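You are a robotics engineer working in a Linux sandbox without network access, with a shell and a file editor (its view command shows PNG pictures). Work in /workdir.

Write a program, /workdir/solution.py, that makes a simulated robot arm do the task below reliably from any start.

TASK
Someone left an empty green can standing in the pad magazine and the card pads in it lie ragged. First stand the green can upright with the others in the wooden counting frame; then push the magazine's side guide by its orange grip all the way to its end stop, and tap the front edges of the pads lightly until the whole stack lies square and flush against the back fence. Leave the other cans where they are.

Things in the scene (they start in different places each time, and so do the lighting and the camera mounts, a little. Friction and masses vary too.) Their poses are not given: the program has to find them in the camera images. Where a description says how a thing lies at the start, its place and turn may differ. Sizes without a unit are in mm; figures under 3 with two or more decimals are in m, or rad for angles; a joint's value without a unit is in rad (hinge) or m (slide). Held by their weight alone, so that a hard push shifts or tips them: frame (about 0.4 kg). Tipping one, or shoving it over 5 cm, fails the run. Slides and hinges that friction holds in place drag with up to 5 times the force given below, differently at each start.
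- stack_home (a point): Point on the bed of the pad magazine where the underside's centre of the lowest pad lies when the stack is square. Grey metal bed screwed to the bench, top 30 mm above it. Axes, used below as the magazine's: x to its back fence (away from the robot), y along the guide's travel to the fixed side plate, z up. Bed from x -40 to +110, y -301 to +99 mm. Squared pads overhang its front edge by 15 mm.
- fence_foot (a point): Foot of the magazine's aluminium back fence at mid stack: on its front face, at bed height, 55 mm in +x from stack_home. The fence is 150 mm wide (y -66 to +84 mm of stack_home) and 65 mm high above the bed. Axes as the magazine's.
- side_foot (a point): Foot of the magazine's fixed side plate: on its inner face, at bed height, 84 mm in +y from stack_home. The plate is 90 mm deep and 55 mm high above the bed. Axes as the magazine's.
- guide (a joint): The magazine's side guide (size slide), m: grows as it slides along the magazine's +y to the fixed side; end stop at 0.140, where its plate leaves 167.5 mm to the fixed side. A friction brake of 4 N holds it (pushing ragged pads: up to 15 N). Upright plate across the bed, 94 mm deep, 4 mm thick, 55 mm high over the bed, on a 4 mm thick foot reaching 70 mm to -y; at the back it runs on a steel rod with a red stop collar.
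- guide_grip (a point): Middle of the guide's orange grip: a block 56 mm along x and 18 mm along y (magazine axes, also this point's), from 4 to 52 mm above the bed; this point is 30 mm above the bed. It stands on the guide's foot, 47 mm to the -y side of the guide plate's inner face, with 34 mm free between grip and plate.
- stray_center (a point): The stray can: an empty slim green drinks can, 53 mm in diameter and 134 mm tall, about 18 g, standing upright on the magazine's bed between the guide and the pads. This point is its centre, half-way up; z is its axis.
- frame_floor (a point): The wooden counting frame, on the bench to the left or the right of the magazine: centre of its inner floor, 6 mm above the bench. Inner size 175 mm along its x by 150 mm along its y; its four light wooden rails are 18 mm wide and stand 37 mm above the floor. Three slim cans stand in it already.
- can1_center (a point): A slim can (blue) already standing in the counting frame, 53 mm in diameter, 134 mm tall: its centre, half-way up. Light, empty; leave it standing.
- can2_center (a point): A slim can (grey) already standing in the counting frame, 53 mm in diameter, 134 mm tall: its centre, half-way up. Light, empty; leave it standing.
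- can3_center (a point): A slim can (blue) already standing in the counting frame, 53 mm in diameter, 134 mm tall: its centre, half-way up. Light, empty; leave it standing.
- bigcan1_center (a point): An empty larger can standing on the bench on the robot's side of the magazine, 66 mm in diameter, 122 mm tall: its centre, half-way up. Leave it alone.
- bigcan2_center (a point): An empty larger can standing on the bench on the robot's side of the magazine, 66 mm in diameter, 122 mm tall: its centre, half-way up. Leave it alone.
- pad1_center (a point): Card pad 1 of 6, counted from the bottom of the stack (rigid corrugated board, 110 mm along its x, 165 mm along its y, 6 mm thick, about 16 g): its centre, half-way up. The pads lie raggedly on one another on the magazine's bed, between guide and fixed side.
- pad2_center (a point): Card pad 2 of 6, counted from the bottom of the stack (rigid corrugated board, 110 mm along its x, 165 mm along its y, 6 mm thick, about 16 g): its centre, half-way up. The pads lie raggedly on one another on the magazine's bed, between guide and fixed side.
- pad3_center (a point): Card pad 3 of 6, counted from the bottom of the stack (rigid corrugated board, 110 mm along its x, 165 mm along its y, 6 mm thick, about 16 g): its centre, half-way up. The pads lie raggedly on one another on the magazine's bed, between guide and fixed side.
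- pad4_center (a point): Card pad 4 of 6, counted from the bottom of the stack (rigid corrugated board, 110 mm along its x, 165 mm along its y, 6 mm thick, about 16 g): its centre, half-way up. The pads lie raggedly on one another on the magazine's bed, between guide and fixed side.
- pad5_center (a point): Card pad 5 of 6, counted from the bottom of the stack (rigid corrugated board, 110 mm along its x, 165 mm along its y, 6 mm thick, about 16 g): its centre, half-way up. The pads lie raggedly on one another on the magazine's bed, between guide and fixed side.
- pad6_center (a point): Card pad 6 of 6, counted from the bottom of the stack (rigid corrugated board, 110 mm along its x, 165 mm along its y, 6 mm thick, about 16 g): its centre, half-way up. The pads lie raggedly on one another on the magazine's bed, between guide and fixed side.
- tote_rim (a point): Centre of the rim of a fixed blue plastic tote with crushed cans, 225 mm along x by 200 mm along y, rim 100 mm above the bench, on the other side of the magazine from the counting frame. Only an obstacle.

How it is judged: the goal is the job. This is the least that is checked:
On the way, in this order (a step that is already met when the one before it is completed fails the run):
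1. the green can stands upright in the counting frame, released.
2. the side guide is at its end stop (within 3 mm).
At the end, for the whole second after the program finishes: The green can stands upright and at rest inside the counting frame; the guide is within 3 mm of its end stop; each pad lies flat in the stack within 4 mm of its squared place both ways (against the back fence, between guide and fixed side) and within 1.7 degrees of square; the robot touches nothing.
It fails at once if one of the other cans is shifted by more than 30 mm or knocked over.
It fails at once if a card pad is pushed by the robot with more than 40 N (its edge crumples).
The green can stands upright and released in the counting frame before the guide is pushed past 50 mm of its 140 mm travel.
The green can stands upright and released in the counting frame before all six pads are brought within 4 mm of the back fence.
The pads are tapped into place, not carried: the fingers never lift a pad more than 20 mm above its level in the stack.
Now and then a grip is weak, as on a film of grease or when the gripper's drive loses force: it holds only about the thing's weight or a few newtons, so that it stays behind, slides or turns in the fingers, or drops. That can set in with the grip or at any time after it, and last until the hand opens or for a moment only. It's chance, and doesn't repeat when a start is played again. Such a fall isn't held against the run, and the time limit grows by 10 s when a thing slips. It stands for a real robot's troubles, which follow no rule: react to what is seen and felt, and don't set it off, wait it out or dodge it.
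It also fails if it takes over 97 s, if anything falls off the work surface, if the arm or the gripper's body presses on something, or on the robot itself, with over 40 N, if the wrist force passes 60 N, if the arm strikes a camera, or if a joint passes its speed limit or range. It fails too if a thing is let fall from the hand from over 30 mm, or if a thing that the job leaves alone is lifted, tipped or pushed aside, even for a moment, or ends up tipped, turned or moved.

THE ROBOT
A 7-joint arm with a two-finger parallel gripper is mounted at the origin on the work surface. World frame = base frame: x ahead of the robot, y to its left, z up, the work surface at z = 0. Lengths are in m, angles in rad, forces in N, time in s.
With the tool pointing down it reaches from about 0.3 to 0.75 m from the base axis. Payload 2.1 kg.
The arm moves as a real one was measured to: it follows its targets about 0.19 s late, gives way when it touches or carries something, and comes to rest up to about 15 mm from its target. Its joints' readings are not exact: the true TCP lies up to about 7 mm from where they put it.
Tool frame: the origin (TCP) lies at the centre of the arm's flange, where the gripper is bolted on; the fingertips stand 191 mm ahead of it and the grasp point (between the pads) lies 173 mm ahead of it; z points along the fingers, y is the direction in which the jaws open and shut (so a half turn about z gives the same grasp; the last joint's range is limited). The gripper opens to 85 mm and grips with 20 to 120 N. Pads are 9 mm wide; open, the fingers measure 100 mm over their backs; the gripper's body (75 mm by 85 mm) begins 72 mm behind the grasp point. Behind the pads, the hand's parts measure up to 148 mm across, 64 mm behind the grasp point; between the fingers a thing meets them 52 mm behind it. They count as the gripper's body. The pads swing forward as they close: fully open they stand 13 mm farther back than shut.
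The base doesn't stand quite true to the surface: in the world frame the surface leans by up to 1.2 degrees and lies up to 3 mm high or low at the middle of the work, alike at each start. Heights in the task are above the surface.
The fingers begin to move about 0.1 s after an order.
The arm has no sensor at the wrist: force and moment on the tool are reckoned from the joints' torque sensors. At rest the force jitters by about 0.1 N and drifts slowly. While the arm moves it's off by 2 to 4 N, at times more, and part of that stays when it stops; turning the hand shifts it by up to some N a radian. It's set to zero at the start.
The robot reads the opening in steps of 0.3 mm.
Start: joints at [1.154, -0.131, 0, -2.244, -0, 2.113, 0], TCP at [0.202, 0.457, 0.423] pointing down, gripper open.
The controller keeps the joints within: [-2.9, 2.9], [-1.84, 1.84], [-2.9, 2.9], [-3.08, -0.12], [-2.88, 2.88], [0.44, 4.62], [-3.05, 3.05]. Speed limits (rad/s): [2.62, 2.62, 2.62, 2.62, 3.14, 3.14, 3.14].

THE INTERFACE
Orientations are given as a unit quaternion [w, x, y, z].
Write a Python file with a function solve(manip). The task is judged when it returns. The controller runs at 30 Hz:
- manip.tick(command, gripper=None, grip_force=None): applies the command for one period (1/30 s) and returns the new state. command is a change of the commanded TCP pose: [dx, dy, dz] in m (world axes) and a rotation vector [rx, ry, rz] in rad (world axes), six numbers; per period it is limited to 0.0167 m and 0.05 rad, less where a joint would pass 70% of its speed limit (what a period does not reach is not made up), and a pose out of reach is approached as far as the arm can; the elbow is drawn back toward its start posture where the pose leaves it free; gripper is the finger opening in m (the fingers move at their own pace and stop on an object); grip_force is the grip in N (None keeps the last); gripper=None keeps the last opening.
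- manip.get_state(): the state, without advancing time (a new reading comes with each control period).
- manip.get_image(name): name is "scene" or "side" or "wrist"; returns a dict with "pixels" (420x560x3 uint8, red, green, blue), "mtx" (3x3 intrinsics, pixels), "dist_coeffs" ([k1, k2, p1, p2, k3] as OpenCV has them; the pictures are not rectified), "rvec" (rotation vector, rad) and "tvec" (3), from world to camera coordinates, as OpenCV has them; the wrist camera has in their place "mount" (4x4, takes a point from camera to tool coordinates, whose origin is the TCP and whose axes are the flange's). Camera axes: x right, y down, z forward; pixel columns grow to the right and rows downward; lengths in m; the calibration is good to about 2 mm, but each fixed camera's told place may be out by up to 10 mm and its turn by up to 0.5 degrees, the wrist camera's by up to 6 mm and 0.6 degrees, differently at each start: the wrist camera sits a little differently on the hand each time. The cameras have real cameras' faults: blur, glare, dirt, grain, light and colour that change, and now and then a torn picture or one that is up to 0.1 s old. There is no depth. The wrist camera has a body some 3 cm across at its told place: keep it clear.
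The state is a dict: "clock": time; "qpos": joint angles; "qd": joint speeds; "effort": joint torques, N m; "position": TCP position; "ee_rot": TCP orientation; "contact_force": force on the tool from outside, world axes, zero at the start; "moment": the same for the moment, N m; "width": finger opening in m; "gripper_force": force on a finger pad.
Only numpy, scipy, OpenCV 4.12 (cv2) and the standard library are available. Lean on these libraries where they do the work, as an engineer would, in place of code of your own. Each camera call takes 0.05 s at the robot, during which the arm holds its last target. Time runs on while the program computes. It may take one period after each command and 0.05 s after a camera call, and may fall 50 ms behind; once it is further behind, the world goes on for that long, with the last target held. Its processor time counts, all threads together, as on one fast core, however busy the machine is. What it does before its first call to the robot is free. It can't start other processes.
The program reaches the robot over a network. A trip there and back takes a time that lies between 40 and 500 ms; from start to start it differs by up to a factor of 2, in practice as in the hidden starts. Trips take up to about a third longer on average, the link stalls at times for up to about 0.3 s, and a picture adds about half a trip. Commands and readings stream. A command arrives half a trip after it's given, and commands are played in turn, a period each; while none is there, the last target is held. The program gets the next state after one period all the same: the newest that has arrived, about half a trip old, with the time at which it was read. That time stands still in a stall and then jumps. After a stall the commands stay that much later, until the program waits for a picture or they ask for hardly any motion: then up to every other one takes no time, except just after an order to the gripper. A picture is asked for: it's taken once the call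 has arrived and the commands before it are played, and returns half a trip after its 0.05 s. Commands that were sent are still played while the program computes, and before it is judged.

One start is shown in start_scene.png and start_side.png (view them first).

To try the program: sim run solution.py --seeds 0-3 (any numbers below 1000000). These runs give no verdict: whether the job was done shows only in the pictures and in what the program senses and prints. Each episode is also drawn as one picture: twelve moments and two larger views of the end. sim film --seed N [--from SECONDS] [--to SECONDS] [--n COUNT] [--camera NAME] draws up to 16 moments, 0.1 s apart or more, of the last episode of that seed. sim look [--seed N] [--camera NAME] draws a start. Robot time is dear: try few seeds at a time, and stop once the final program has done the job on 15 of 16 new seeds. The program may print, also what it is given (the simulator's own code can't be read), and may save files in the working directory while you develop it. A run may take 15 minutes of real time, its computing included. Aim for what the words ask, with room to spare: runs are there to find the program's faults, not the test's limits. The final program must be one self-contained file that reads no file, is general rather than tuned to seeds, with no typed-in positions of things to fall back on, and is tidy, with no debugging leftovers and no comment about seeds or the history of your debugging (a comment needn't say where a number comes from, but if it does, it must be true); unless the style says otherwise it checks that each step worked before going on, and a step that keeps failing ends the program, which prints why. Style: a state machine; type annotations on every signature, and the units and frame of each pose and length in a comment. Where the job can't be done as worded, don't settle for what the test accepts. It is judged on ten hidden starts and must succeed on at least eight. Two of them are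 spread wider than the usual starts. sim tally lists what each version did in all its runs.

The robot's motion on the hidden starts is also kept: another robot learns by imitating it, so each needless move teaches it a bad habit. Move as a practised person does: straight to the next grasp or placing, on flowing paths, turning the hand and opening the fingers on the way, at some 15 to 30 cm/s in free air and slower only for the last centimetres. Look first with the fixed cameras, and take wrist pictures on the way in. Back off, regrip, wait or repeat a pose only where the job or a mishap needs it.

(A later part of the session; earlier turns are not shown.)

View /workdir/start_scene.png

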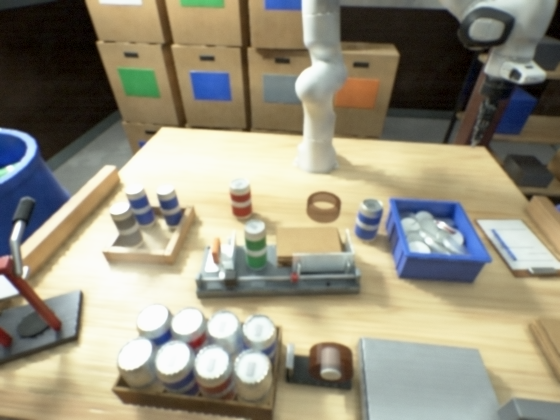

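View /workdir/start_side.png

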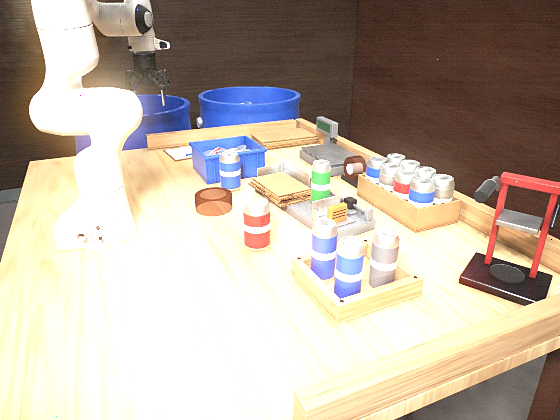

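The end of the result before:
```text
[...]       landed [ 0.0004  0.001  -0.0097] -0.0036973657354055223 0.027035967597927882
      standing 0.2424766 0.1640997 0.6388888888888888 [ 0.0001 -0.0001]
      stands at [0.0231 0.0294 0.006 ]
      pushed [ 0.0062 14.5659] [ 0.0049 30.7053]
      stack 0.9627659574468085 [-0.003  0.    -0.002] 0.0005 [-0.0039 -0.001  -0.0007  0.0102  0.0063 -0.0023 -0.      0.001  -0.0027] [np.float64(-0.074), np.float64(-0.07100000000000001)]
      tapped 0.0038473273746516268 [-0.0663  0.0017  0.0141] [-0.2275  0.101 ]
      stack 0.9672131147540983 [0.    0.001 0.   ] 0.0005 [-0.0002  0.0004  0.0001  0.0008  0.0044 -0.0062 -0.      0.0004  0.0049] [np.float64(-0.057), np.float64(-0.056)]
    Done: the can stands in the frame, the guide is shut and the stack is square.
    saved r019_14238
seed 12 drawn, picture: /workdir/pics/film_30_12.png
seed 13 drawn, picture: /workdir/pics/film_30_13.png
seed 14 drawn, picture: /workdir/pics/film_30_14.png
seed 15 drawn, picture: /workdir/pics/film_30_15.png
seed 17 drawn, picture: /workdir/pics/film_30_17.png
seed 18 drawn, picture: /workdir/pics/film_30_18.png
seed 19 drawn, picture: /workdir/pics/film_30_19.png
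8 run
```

```bash
cd /workdir && cat -n solution.py | sed -n 1,480p
```

```bash
cd /workdir && cat -n solution.py | sed -n 480,900p
```

```bash
cd /workdir && ls dev data pics; cat dev/replay.py dev/cm.py dev/fm.py dev/t7.py dev/wrap.py dev/go.py; sim tally
```

```text
     1	"""Stand the green can in the counting frame, close the pad magazine's side guide, square the pads.
     2	
     3	Units are m, rad, N and s. Tables of model edges and patches are in mm, as marked.
     4	Frames:
     5	  world     the robot's base: x ahead, y to its left, z up.
     6	  tool      origin at the flange, z along the fingers, y across the jaws.
     7	  magazine  origin on the bench under stack_home, x to the back fence, y along the guide's travel.
     8	  frame     origin on the bench under the counting frame's centre, x along its longer side.
     9	  can       origin at the centre of its foot, z along its axis.
    10	A "placement" is a 4x4 matrix from one of these frames to another (to the world unless it says otherwise).
    11	A "hand pose" is six numbers in the world: the point between the open fingertips (m), then the roll,
    12	pitch and yaw (rad, about world x, y, z in turn) from pointing straight down with tool x along world x.
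    13	"""
    14	from __future__ import annotations
    15	
    16	import itertools
    17	from collections import Counter, deque
    18	from dataclasses import dataclass
    19	from enum import Enum, auto
    20	from typing import Any, Callable, Sequence
    21	
    22	import cv2
    23	import numpy as np
    24	from scipy.optimize import least_squares
    25	from scipy.spatial.transform import Rotation
    26	
    27	Array = np.ndarray
    28	Picture = dict[str, Any]
    29	Feature = Callable[[Array], Array]
    30	Patch = tuple[Feature, float, float, float, float, float, float]  # feature, weight, then z, x0, x1, y0, y1 in mm
    31	
    32	MM = 1e-3
    33	PERIOD = 1 / 30  # s
    34	UP = np.array([0.0, 0.0, 1.0])  # world
    35	DOWN = Rotation.from_euler("x", np.pi)  # tool to world, hand pointing straight down
    36	
    37	# The hand (m, tool frame).
    38	TIP = 0.178  # z of the open fingertips
    39	SHUT_TIP = 0.191  # z of the shut fingertips
    40	FINGER = 0.0075  # thickness of a finger in y, and half its width in x above its narrow tip
    41	OPEN = 0.085
    42	
    43	# The things (m; heights are above the bench).
    44	CAN_RADIUS, CAN_HEIGHT, LID_RADIUS = 0.0265, 0.134, 0.0212
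    45	LABEL = (0.013, 0.059, 0.076, 0.111)  # can z of the label's lower border, its white band and its upper border
    46	BED_HEIGHT, FLOOR_HEIGHT, STACK_HEIGHT = 0.030, 0.006, 0.066
    47	FRAME_HALF = np.array([0.0875, 0.075])  # inner half size in frame x and y
    48	GRIP_BACK = -0.2795  # magazine y of the grip's outer face with the guide fully open
    49	TRAVEL = 0.140  # of the guide
    50	STACK_FRONT = -0.055  # magazine x of the squared pads' front edge
    51	
    52	# How the job is done (m; heights are those of the hand pose above the bench).
    53	GRASP_HEIGHT = 0.090  # above the can's foot
    54	CARRY_HEIGHT = 0.268  # the carried can clears the standing ones
    55	PUSH_HEIGHT = 0.075  # the shut fingers overlap the top 20 mm of the grip
    56	TAP_SPAN = (0.0085, 0.0185)  # between these the fingers' straight sides span all six pads
    57	TAP_HEIGHT = 0.012
    58	FAST, NEAR = 0.28, 0.15  # m/s, in free air and beside things
    59	GRIP_FORCE, PUSH_LIMIT, TAP_FORCE = 30.0, 36.0, 5.0  # N
    60	TRIES = 4  # of each step
    61	
    62	
    63	class Abort(Exception):
    64	    """The job cannot go on; the message says why."""
    65	
    66	
    67	# ------------------------------------------------------------------ geometry
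    68	
    69	def placement(position: Sequence[float], turn: Sequence[float] = (0, 0, 0)) -> Array:
    70	    """A placement from a position (m) and a rotation vector (rad)."""
    71	    matrix = np.eye(4)
    72	    matrix[:3, :3], matrix[:3, 3] = Rotation.from_rotvec(turn).as_matrix(), position
    73	    return matrix
    74	
    75	
    76	def nudged(place: Array, change: Array) -> Array:
    77	    """A placement moved by x, y, z (m) and yaw (rad) in its own axes."""
    78	    return place @ placement(change[:3], (0, 0, change[3]))
    79	
    80	
    81	def apply(place: Array, points: Array | Sequence[float]) -> Array:
    82	    """Points (m) taken through a placement."""
    83	    return np.asarray(points) @ place[:3, :3].T + place[:3, 3]
    84	
    85	
    86	def within(place: Array, points: Array) -> Array:
    87	    """World points (m) in the placed frame."""
    88	    return (points - place[:3, 3]) @ place[:3, :3]
    89	
    90	
    91	def yaw_of(place: Array) -> float:
    92	    """Heading (rad, world) of a placement's x axis."""
    93	    return float(np.arctan2(place[1, 0], place[0, 0]))
    94	
    95	
    96	def unit(vectors: Array) -> Array:
    97	    """Vectors scaled to length one."""
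    98	    return vectors / (np.linalg.norm(vectors, axis=-1, keepdims=True) + 1e-9)
    99	
   100	
   101	def hand(point: Array, yaw: float, pitch: float = 0.0) -> Array:
   102	    """The hand pose at a point (m, world) with a yaw and a pitch (rad)."""
   103	    return np.r_[point, 0.0, pitch, yaw]
   104	
   105	
   106	def attitude(pose: Array) -> Rotation:
   107	    """The rotation from tool to world at a hand pose."""
   108	    return Rotation.from_euler("xyz", pose[3:]) * DOWN
   109	
   110	
   111	def nearest_angle(angle: float, near: float) -> float:
   112	    """The angle (rad), give or take whole turns, that is closest to another."""
   113	    return near + (angle - near + np.pi) % (2 * np.pi) - np.pi
   114	
   115	
   116	def grid(centre: Sequence[float], half_x: float, half_y: float, step: float) -> Array:
   117	    """A level grid of points round a centre (m, in the centre's frame), shaped rows x columns x 3."""
   118	    x, y = np.meshgrid(np.arange(-half_x, half_x + 1e-9, step), np.arange(-half_y, half_y + 1e-9, step), indexing="ij")
   119	    return np.stack([x, y, np.zeros_like(x)], -1) + centre
   120	
   121	
   122	def edges(*lines: Sequence[Sequence[float]], spacing: float = 4.0) -> Array:
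   123	    """Polylines (mm) cut into short directed pieces (m, same frame), shaped pieces x 2 x 3."""
   124	    pieces = []
   125	    for line in lines:
   126	        for start, end in itertools.pairwise(np.array(line, float)):
   127	            points = np.linspace(start, end, max(2, int(np.linalg.norm(end - start) / spacing) + 1))
   128	            pieces.append(np.stack([points[:-1], points[1:]], 1))
   129	    return np.concatenate(pieces) * MM
   130	
   131	
   132	def rectangle(half_x: float, half_y: float, z: float) -> Array:
   133	    """Edge pieces (m) of a level rectangle round the origin, given in mm."""
   134	    return edges([(sx * half_x, sy * half_y, z) for sx, sy in ((-1, -1), (1, -1), (1, 1), (-1, 1), (-1, -1))])
   135	
   136	
   137	def arc(radius: float, z: float, middle: float = 0.0, half: float = np.pi, count: int = 36) -> Array:
   138	    """Edge pieces (m) of an arc round the z axis, reaching `half` (rad) to both sides of `middle` (rad)."""
   139	    angles = middle + np.linspace(-half, half, count + 1)
   140	    points = np.c_[radius * np.cos(angles), radius * np.sin(angles), np.full(count + 1, z)]
   141	    return np.stack([points[:-1], points[1:]], 1)
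   142	
   143	
   144	# ------------------------------------------------------------------ pictures
   145	# Colours are log RGB, so that the features below hardly depend on how bright the light is.
   146	
   147	def green(c: Array) -> Array:
   148	    return c[..., 1] - np.maximum(c[..., 0], c[..., 2])
   149	
   150	
   151	def blue(c: Array) -> Array:
   152	    return c[..., 2] - np.maximum(c[..., 0], c[..., 1])
   153	
   154	
   155	def red(c: Array) -> Array:
   156	    return c[..., 0] - np.maximum(c[..., 1], c[..., 2])
   157	
   158	
   159	def warm(c: Array) -> Array:
   160	    """High on wood and card, low on grey metal."""
   161	    return c[..., 0] - c[..., 2]
   162	
   163	
   164	def bright(c: Array) -> Array:
   165	    return (c[..., 0] + c[..., 1] + c[..., 2]) / 3
   166	
   167	
   168	def contrast(step: Array) -> Array:
   169	    """Size of a colour step, whichever way it goes."""
   170	    return np.hypot(bright(step), 1.5 * warm(step))
   171	
   172	
   173	def step_x(c: Array) -> Array:
   174	    """Strength of edges that cross x in a top view."""
   175	    return np.minimum(contrast(cv2.Sobel(c, -1, 0, 1, scale=0.25)), 0.3)
   176	
   177	
   178	def step_y(c: Array) -> Array:
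   179	    """Strength of edges that cross y in a top view."""
   180	    return np.minimum(contrast(cv2.Sobel(c, -1, 1, 0, scale=0.25)), 0.3)
   181	
   182	
   183	class View:
   184	    """An undistorted picture and the placement of the camera that took it."""
   185	
   186	    def __init__(self, picture: Picture, camera: Array) -> None:
   187	        self.camera = camera
   188	        self.mtx = np.array(picture["mtx"], float)
   189	        self.size = picture["pixels"].shape[1::-1]
   190	        maps = cv2.initUndistortRectifyMap(self.mtx, np.array(picture["dist_coeffs"], float), None, self.mtx,
   191	                                           self.size, cv2.CV_32FC1)
   192	        rgb = cv2.remap(picture["pixels"].astype(np.float32), *maps, cv2.INTER_LINEAR, borderMode=cv2.BORDER_REPLICATE)
   193	        self.colours = np.log(cv2.GaussianBlur(rgb, (0, 0), 0.8) + 0.08 * float(rgb.mean()) + 2.0)
   194	        self.clear = np.zeros(self.size[::-1], np.uint8)  # 1 where the scene can be seen
   195	        self.clear[8:-8, 8:-8] = 1
   196	
   197	    def project(self, points: Array) -> Array:
   198	        """Pixels of points (m, world)."""
   199	        local = within(self.camera, points)
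   200	        return local[..., :2] / np.maximum(local[..., 2:], MM) * np.diag(self.mtx)[:2] + self.mtx[:2, 2]
   201	
   202	    def at(self, pixels: Array) -> Array:
   203	        """Colours at pixels."""
   204	        where = pixels.reshape(-1, pixels.shape[-2], 2).astype(np.float32)
   205	        found = cv2.remap(self.colours, where, None, cv2.INTER_LINEAR, borderMode=cv2.BORDER_REPLICATE)
   206	        return found.reshape(*pixels.shape[:-1], 3)
   207	
   208	    def sees(self, pixels: Array) -> Array:
   209	        """Whether pixels lie in the picture and are not hidden."""
   210	        index = np.clip(pixels, 0, np.array(self.size) - 1).astype(int)
   211	        return self.clear[index[..., 1], index[..., 0]] > 0
   212	
   213	    def hide(self, points: Array) -> None:
   214	        """Mark as hidden what lies behind the hull of points (m, world)."""
   215	        cv2.fillConvexPoly(self.clear, cv2.convexHull(self.project(points).reshape(-1, 2).astype(np.int32)), 0)
   216	
   217	    def top_view(self, corner: Array, step: float, shape: tuple[int, int]) -> Array:
   218	        """Colours on a placement's xy plane: rows along its x, columns along its y, `step` (m) apart."""
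   219	        local = np.linalg.inv(self.camera) @ corner
   220	        homography = self.mtx @ np.column_stack([local[:3, 1] * step, local[:3, 0] * step, local[:3, 3]])
   221	        return cv2.warpPerspective(self.colours, homography, shape[::-1], borderMode=cv2.BORDER_REPLICATE,
   222	                                   flags=cv2.INTER_LINEAR | cv2.WARP_INVERSE_MAP)
   223	
   224	    def across(self, pieces: Array) -> tuple[Array, Array]:
   225	        """Middle pixels of edge pieces (m, world) and their normals, to the right of their direction."""
   226	        ends = self.project(pieces)
   227	        along = unit(ends[..., 1, :] - ends[..., 0, :])
   228	        return ends.mean(-2), np.stack([-along[..., 1], along[..., 0]], -1)
   229	
   230	    def edge_score(self, pieces: Array, response: Feature) -> Array:
   231	        """Mean response of the colour step across edge pieces (m, world)."""
   232	        middle, normal = self.across(pieces)
   233	        steps = response(self.at(middle + 1.5 * normal) - self.at(middle - 1.5 * normal))
   234	        return (np.clip(steps, -0.3, 0.3) * self.sees(middle)).mean(-1)
   235	
   236	
   237	def scan(view: View, patches: list[Patch], guess: Array, reach: float, turn: float, step: float) -> tuple[Array, float]:
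   238	    """The placement within `reach` (m) and `turn` (rad) of a guess that suits the patches best, and its score."""
   239	    count = int(reach / step)
   240	    boxes = np.round(np.array([patch[3:] for patch in patches]) * MM / step).astype(int)
   241	    low = boxes[:, [0, 2]].min(0) - count - 1
   242	    shape = tuple(boxes[:, [1, 3]].max(0) + count + 2 - low)
   243	    best, best_score, span = guess, -np.inf, 2 * count + 1
   244	    for yaw in np.arange(-turn, turn + 1e-6, 10 * step):
   245	        turned = nudged(guess, np.array([0, 0, 0, yaw]))
   246	        planes = {z: view.top_view(turned @ placement((*(low * step), z * MM)), step, shape)
   247	                  for z in {patch[2] for patch in patches}}
   248	        sums = {(feature, z): cv2.integral(feature(planes[z])) for feature, z in {(p[0], p[2]) for p in patches}}
   249	        total = np.zeros((span, span))
   250	        for (feature, weight, z, *_), box in zip(patches, boxes):
   251	            r0, r1, c0, c1 = box - low[[0, 0, 1, 1]] - count + [0, 1, 0, 1]
   252	            rows = sums[feature, z][r1:r1 + span] - sums[feature, z][r0:r0 + span]
   253	            total += weight * (rows[:, c1:c1 + span] - rows[:, c0:c0 + span]) / ((r1 - r0) * (c1 - c0))
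   254	        if total.max() > best_score:
   255	            row, column = np.unravel_index(total.argmax(), total.shape)
   256	            best, best_score = turned @ placement(((row - count) * step, (column - count) * step, 0)), total.max()
   257	    return best, float(best_score)
   258	
   259	
   260	def fit_edges(view: View, model: Callable[[Array], Array], start: Sequence[float], spread: Sequence[float],
   261	              response: Feature, reaches: Sequence[int]) -> tuple[Array, float]:
   262	    """Fit a model's edge pieces (m, world) to the picture, searching `reaches` pixels to their sides in turn.
   263	
   264	    `spread` is how far each parameter is expected to lie from `start`.
   265	    Returns the parameters and the share of the visible pieces that lie on an edge.
   266	    """
   267	    values = np.array(start, float)
   268	    for reach in reaches:
   269	        middle, normal = view.across(model(values))
   270	        offsets = np.arange(-reach - 1, reach + 1.01, 0.5)
   271	        profile = np.exp(view.at(middle[:, None] + offsets[:, None] * normal[:, None]))
   272	        strength = response((profile[:, 2:] - profile[:, :-2]) / profile.mean(1, keepdims=True))
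   273	        before, here, after, offsets = strength[:, :-2], strength[:, 1:-1], strength[:, 2:], offsets[2:-2]
   274	        peaks = here * (here >= before) * (here > after)
   275	        pick = np.arange(len(middle)), (peaks * np.exp(-0.5 * (offsets / reach) ** 2)).argmax(1)
   276	        bend = np.maximum(2 * here[pick] - before[pick] - after[pick], 1e-6)
   277	        found = middle + normal * (offsets[pick[1]] + np.clip(0.25 * (after - before)[pick] / bend, -0.5, 0.5))[:, None]
   278	        seen = view.sees(middle)
   279	        weight = np.clip((peaks[pick] - 0.015) / 0.05, 0, 1) * seen
   280	
   281	        def miss(trial: Array) -> Array:
   282	            return ((view.project(model(trial)).mean(1) - found) * normal).sum(1)
   283	
   284	        def residuals(trial: Array) -> Array:
   285	            off, scale = miss(trial), 0.25 * reach + 0.3
   286	            return np.r_[weight * off / np.hypot(1, off / scale), 1.5 * (trial - start) / spread]  # outliers level off
   287	
   288	        values = least_squares(residuals, values, x_scale=spread, max_nfev=10).x
   289	    return values, float(((np.abs(miss(values)) < 1.2) & (weight > 0.3)).sum() / max(seen.sum(), 1))
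   290	
   291	
   292	# ------------------------------------------------------------------ finding things
   293	
   294	def calibrate_wrist(picture: Picture) -> Array | None:
   295	    """The wrist camera's placement in the tool frame, from the outline of the open fingers."""
   296	    told = np.array(picture["mount"], float)
   297	    view = View(picture, told)
   298	    half = edges([(-19.5, 17.05, 83.6), (-19.5, 28.3, 96.7)],  # mm, tool: a link's inner edge
   299	                 [(4.5, 42.65, 138), (4.5, 42.65, 178), (-4.5, 42.65, 178)], spacing=1.5)  # and a pad's face
   300	    outline = np.concatenate([half, (half * [1, -1, 1])[:, ::-1]])
   301	    shifts = np.mgrid[-7:7.1:0.7, -7:7.1:0.7, -6:6.1:1.5].reshape(3, -1).T * MM
   302	    shift = shifts[view.edge_score(outline[::2] - shifts[:, None, None], bright).argmax()]
   303	
   304	    def mount(values: Array) -> Array:
   305	        return placement(values[:3]) @ told @ placement((0, 0, 0), values[3:])
   306	
   307	    values, share = fit_edges(view, lambda v: apply(told @ np.linalg.inv(mount(v)), outline), np.r_[shift, 0, 0, 0],
   308	                              [0.004] * 3 + [0.003] * 3, bright, (3, 2))
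   309	    return mount(values) if share > 0.7 else None
   310	
   311	
   312	def can_colours(view: View, feet: Array, axes: Array, heights: Sequence[float]) -> Array:
   313	    """Colours at `heights` (m, can frame) on the visible side of cans with these feet (m) and axes (world)."""
   314	    side = unit(np.cross(axes, view.camera[:3, 3] - feet))
   315	    front = np.cross(side, axes)
   316	    rims = [feet + CAN_RADIUS * (np.cos(angle) * front + np.sin(angle) * side) for angle in (-0.7, 0.0, 0.7)]
   317	    return np.array([np.mean([view.at(view.project(rim + height * axes)) for rim in rims], 0) for height in heights])
   318	
   319	
   320	def green_can_score(view: View, feet: Array, axes: Array = UP) -> Array:
   321	    """How well the green label, its white band and the bare neck show for feet (m) and axes (world)."""
   322	    heights = (0.022, 0.048, 0.0675, 0.086, 0.102, 0.122)
   323	    foot, low, band, high, top, neck = green(can_colours(view, feet, axes, heights))
   324	    return 2 * np.minimum(high, top) + 0.5 * (foot + low) - band - neck
   325	
   326	
   327	def any_can_score(view: View, feet: Array) -> Array:
   328	    """How well a standing slim can of any colour shows at feet (m, world): a white band on a darker label."""
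   329	    low, band, high, top, neck = can_colours(view, feet, UP, (0.048, 0.0675, 0.086, 0.102, 0.124))
   330	    label = np.maximum(bright(high), bright(top))
   331	    banded = np.minimum(bright(band) - label, bright(band) - bright(low) + 0.08)
   332	    not_wood = np.minimum(np.median(warm(high)) - np.maximum(warm(high), warm(top)), 0.2)
   333	    return (np.clip(banded, -0.1, 0.25) + 0.5 * np.clip(bright(neck) - label, -0.1, 0.25) + 0.7 * not_wood
   334	            - 0.5 * np.abs(high - top).max(-1) - np.maximum(np.maximum(blue(band), blue(neck)), 0))
   335	
   336	
   337	def can_placements(points: Array, height: float, axes: Array, eye: Array) -> Array:
   338	    """Placements of cans whose axes (world) pass through points (m) at `height` (m, can frame), x towards `eye`."""
   339	    side = unit(np.cross(axes, eye - points))
   340	    places = np.zeros((len(side), 4, 4))
   341	    places[:, :3, 0], places[:, :3, 1], places[:, :3, 2] = np.cross(side, axes), side, axes
   342	    places[:, :3, 3], places[:, 3, 3] = points - height * axes, 1
   343	    return places
   344	
   345	
   346	def label_edges(half: float) -> Array:
   347	    """The green label's borders (m, can frame) within `half` (rad) of +x, all with the green on the same hand."""
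   348	    return np.concatenate([arc(CAN_RADIUS, z, 0, half, 10)[:, ::way] for z, way in zip(LABEL, (-1, 1, -1, 1))])
   349	
   350	
   351	def label_score(view: View, places: Array, pieces: Array) -> Array:
   352	    """How well the green label shows on each of several can placements."""
   353	    placed = np.einsum("nij,pkj->npki", places[:, :3, :3], pieces, optimize=True) + places[:, None, None, :3, 3]
   354	    return 4 * view.edge_score(placed, green) + 0.5 * green_can_score(view, places[:, :3, 3], places[:, :3, 2])
   355	
   356	
   357	def find_standing_can(view: View, guess: Array, reach: float) -> Array | None:
   358	    """The green can's foot (m, world) in a wrist view, if it stands within `reach` (m) of a guess, on its level."""
   359	    feet = grid(guess, reach, reach, 0.002).reshape(-1, 3)
   360	    lids = view.edge_score(feet[:, None, None] + arc(LID_RADIUS, CAN_HEIGHT, count=24), contrast)
   361	    best = (green_can_score(view, feet) + 2 * lids).argmax()
   362	    shift, share = fit_edges(view, lambda v: feet[best] + np.r_[v, 0] + arc(LID_RADIUS, CAN_HEIGHT), (0, 0),
   363	                             (0.003, 0.003), contrast, (3, 2))
   364	    print("  standing", lids[best], green_can_score(view, feet)[best], share, shift)  # DEV
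   365	    return feet[best] + np.r_[shift, 0] if share > 0.35 and lids[best] > 0.11 else None
   366	
   367	
   368	def find_held_can(view: View, tool: Array) -> Array | None:
   369	    """The placement of the can between the fingers of a hand at `tool` (world); it may have slid or swung."""
   370	    x, slide, swing = np.mgrid[-9:10:1.5, -6:37:3, -260:261:20].reshape(3, -1) * MM  # m, m, rad in the tool frame
   371	    axes = np.c_[np.sin(swing), np.zeros_like(x), -np.cos(swing)]
   372	    points = np.c_[x, np.zeros_like(x), np.full_like(x, TIP)] - slide[:, None] * axes
   373	    places = can_placements(apply(tool, points), GRASP_HEIGHT, axes @ tool[:3, :3].T, view.camera[:3, 3])
   374	    score = label_score(view, places, label_edges(1.0)) - 0.5 * np.abs(swing) - 3 * np.abs(slide)
   375	    print("  held", score.max(), x[score.argmax()], slide[score.argmax()], swing[score.argmax()])  # DEV
   376	    return places[score.argmax()] if score.max() > 0.15 else None
   377	
   378	
   379	def spot_loose_can(scene: View, side: View) -> Array | None:
   380	    """Roughly where the green can's label is (m, world) within the arm's reach, however the can lies."""
   381	    points = np.concatenate([grid((0.45, 0, z), 0.35, 0.75, 0.008) for z in (0.03, 0.055, 0.08, 0.105)])
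   382	    score = -2.0 * (np.abs(np.hypot(points[..., 0], points[..., 1]) - 0.53) > 0.25) - 0.3 * points[..., 2]
   383	    for view, weight in ((scene, 1.0), (side, 0.4)):
   384	        greens = cv2.GaussianBlur(np.clip(green(view.colours) - 0.06, 0, 0.2), (0, 0), 7)
   385	        score += weight * cv2.remap(greens, view.project(points).astype(np.float32), None, cv2.INTER_LINEAR) / 0.1
   386	    print("  loose", score.max(), points.reshape(-1, 3)[score.argmax()])  # DEV
   387	    return points.reshape(-1, 3)[score.argmax()] if score.max() > 0.08 else None
   388	
   389	
   390	def find_fallen_can(view: View) -> Array | None:
   391	    """The placement of the green can in a wrist view, if it lies or leans."""
   392	    label = (green(view.colours) > 0.15) & (view.clear > 0)
   393	    if label.sum() < 400:
   394	        return None
   395	    eye, middle = view.camera[:3, 3], (LABEL[0] + LABEL[3]) / 2
   396	    ray = view.camera[:3, :3] @ np.linalg.solve(view.mtx, np.r_[np.argwhere(label).mean(0)[::-1], 1])
   397	    outline = edges([(0, -26.5, 15), (0, -26.5, 57)], [(0, -26.5, 78), (0, -26.5, 109)], spacing=5)
   398	    pieces = np.concatenate([label_edges(1.1), outline, (outline * [1, -1, 1])[:, ::-1]])
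   399	
   400	    def places(trials: Array) -> Array:  # x, y (m) beside the ray, height (m), heading and rise of the axis (rad)
   401	        x, y, z, heading, rise = np.atleast_2d(trials).T
   402	        axes = np.c_[np.cos(heading) * np.cos(rise), np.sin(heading) * np.cos(rise), np.sin(rise)]
   403	        return can_placements(eye + np.outer((z - eye[2]) / ray[2], ray) + np.c_[x, y, 0 * z], middle, axes, eye)
   404	
   405	    random = np.random.default_rng(0)
   406	    trials = random.uniform((-0.012, -0.012, 0.02, -np.pi, -0.6), (0.012, 0.012, 0.11, np.pi, 1.2), (3000, 5))
   407	    for spread in (1.0, 0.6, 0.35, 0.2):  # keep the best guesses and try again round them
   408	        kept = trials[np.argsort(-label_score(view, places(trials), pieces))[:40]]
   409	        trials = np.repeat(kept, 30, 0) + spread * random.normal(0, (0.004, 0.004, 0.012, 0.1, 0.15), (1200, 5))
   410	    values, share = fit_edges(view, lambda v: apply(places(v)[0], pieces), kept[0], (0.01, 0.01, 0.02, 0.2, 0.2), green, (4, 2))
   411	    print("  fallen", label.sum(), kept[0], values, share)  # DEV
   412	    view.drawn = apply(places(values)[0], pieces)  # DEV
   413	    return places(values)[0] if share > 0.5 and values[4] < 1.25 else None
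   414	
   415	
   416	MAGAZINE_PATCHES: list[Patch] = [  # magazine frame: grey bed on wood, orange grip, red collar
   417	    (warm, -1.0, 30, -38, -28, -195, -125), (warm, 1.0, 30, -56, -44, -295, -125),
   418	    (warm, -1.0, 30, 100, 108, -295, 0), (warm, 1.0, 0, 113, 122, -295, 0), (warm, 1.0, 30, -30, 100, -316, -306),
   419	    (warm, -1.0, 30, -30, 100, -298, -290),
   420	    (step_x, 2.0, 30, -40, -40, -215, -125), (red, 1.0, 82, -22, 28, -280, -240), (red, 1.0, 52, 84, 92, -70, -62)]
   421	FROM_BEHIND: list[Patch] = [(warm, -1.0, 5, 110, 110, -295, 95), (step_x, 2.0, 0, 110, 110, -295, 95)]
   422	FROM_ABOVE: list[Patch] = [(warm, 1.0, 30, 112, 116, -295, -60), (warm, -1.0, 30, 104, 108, -295, -60),
   423	                           (warm, 1.0, 30, -47, -43, -290, -125), (warm, -1.0, 30, -38, -34, -290, -125),
   424	                           (warm, 1.0, 30, -35, 75, -307, -303), (warm, -1.0, 30, -35, 75, -299, -295)]
   425	BED_EDGES = edges([(-40, -120, 30), (-40, -215, 30)], [(-40, -301, 30), (75, -301, 30)], [(110, -290, 30), (110, -60, 30)])
   426	
   427	
   428	def frame_patches(eye: Array) -> list[Patch]:
   429	    """The counting frame's rails as a camera at `eye` (m from the frame's centre, world axes) sees them."""
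   430	    patches: list[Patch] = []
   431	    for s in (-1, 1):
   432	        patches += [(step_x, w, 43, s * x, s * x, -75, 75) for x, w in ((87.5, 1.0), (96.5, -0.7), (105.5, 1.0))]
   433	        patches += [(step_y, w, 43, -87, 87, s * y, s * y) for y, w in ((75, 1.0), (84, -0.7), (93, 1.0))]
   434	        patches += [(warm, 0.15, 43, s * 96 - 4, s * 96 + 4, -90, 90), (warm, 0.15, 43, -100, 100, s * 84 - 4, s * 84 + 4)]
   435	        if s * eye[0] > 0.15:
   436	            patches += [(step_x, w, z, s * 105.5, s * 105.5, -90, 90) for z, w in ((0, 1.5), (21, -1.0))]
   437	        if s * eye[1] > 0.15:
   438	            patches += [(step_y, 1.5, 0, -100, 100, s * 93, s * 93), (step_y, 1.0, 6, -20, 80, -s * 75, -s * 75)]
   439	    return patches
   440	
   441	
   442	FRAME_DETAILS: list[Patch] = [  # the frame from close above: dark corner screws, rails lighter than their inner walls
   443	    *[(bright, w, 43, x - r, x + r, y - r, y + r) for x in (-92, 92) for y in (-84, 84) for r, w in ((2, -0.7), (6, 0.7))],
   444	    *[(bright, w, 43, s * x - 1, s * x + 1, -70, 70) for s in (-1, 1) for x, w in ((91, 0.6), (85, -0.6))],
   445	    *[(bright, w, 43, -80, 80, s * y - 1, s * y + 1) for s in (-1, 1) for y, w in ((79, 0.6), (73, -0.6))]]
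   446	
   447	
   448	@dataclass
   449	class Layout:
   450	    """Where things are (world)."""
   451	    can: Array  # m, foot of the standing green can
   452	    magazine: Array  # placement
   453	    frame: Array  # placement
   454	    spot: Array  # m, free place on the frame's floor
   455	
   456	
   457	def survey(scene: View, side: View) -> Layout | None:
   458	    """Find everything to some 20 mm in the fixed cameras' views."""
   459	    feet = grid((0.55, 0.0, BED_HEIGHT), 0.27, 0.45, 0.005)  # all the arm can reach ahead of it
   460	    in_scene, in_side = green_can_score(scene, feet), cv2.dilate(green_can_score(side, feet), np.ones((7, 7)))
   461	    best = (in_scene / max(in_scene.max(), 0.1) + in_side / max(in_side.max(), 0.1)).argmax()
   462	    can = feet.reshape(-1, 3)[best]
   463	    guess = placement((can[0], can[1] + 0.165, 0))  # the can stands between the guide and the pads
   464	    magazine, magazine_score = scan(scene, MAGAZINE_PATCHES + FROM_BEHIND, guess, 0.09, 0.6, 0.003)
   465	
   466	    middle = apply(magazine, (0, -0.1, FLOOR_HEIGHT))
   467	    flanks = [grid(middle + (-0.08, y, 0), 0.22, 0.22, 0.004) for y in (-0.42, 0.42)]
   468	    feet = min(flanks, key=lambda f: (blue(scene.at(scene.project(f + 0.06 * UP))) > 0.1).mean())  # not the tote's
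   469	    front, flank = any_can_score(scene, feet), cv2.dilate(any_can_score(side, feet), np.ones((5, 5)))
   470	    cans = np.maximum(front + np.maximum(flank, 0), 0) ** 2  # from the side, one can often hides another
   471	    crowd = feet.reshape(-1, 3)[cv2.blur(cans, (31, 31), borderType=cv2.BORDER_CONSTANT).argmax()] * [1, 1, 0]
   472	    frame, frame_score = scan(scene, frame_patches(scene.camera[:3, 3] - crowd), placement(crowd), 0.09, 0.6, 0.003)
   473	    corners = apply(frame, [(x, y, FLOOR_HEIGHT) for x in (-0.045, 0.045) for y in (-0.035, 0.035)])
   474	    taken = [cans[np.linalg.norm(feet - corner, axis=-1) < 0.04].sum() for corner in corners]
   475	    print("  survey", in_scene.flat[best], magazine_score, frame_score, np.round(taken, 1), magazine[:2, 3], np.degrees(yaw_of(magazine)), frame[:2, 3], np.degrees(yaw_of(frame)), within(magazine, can))  # DEV
   476	    if in_scene.flat[best] < 0.1 or magazine_score < 0.8 or frame_score < 1.0:
   477	        return None
   478	    return Layout(can, magazine, frame, corners[np.argmin(taken)])
   479	
   480
```

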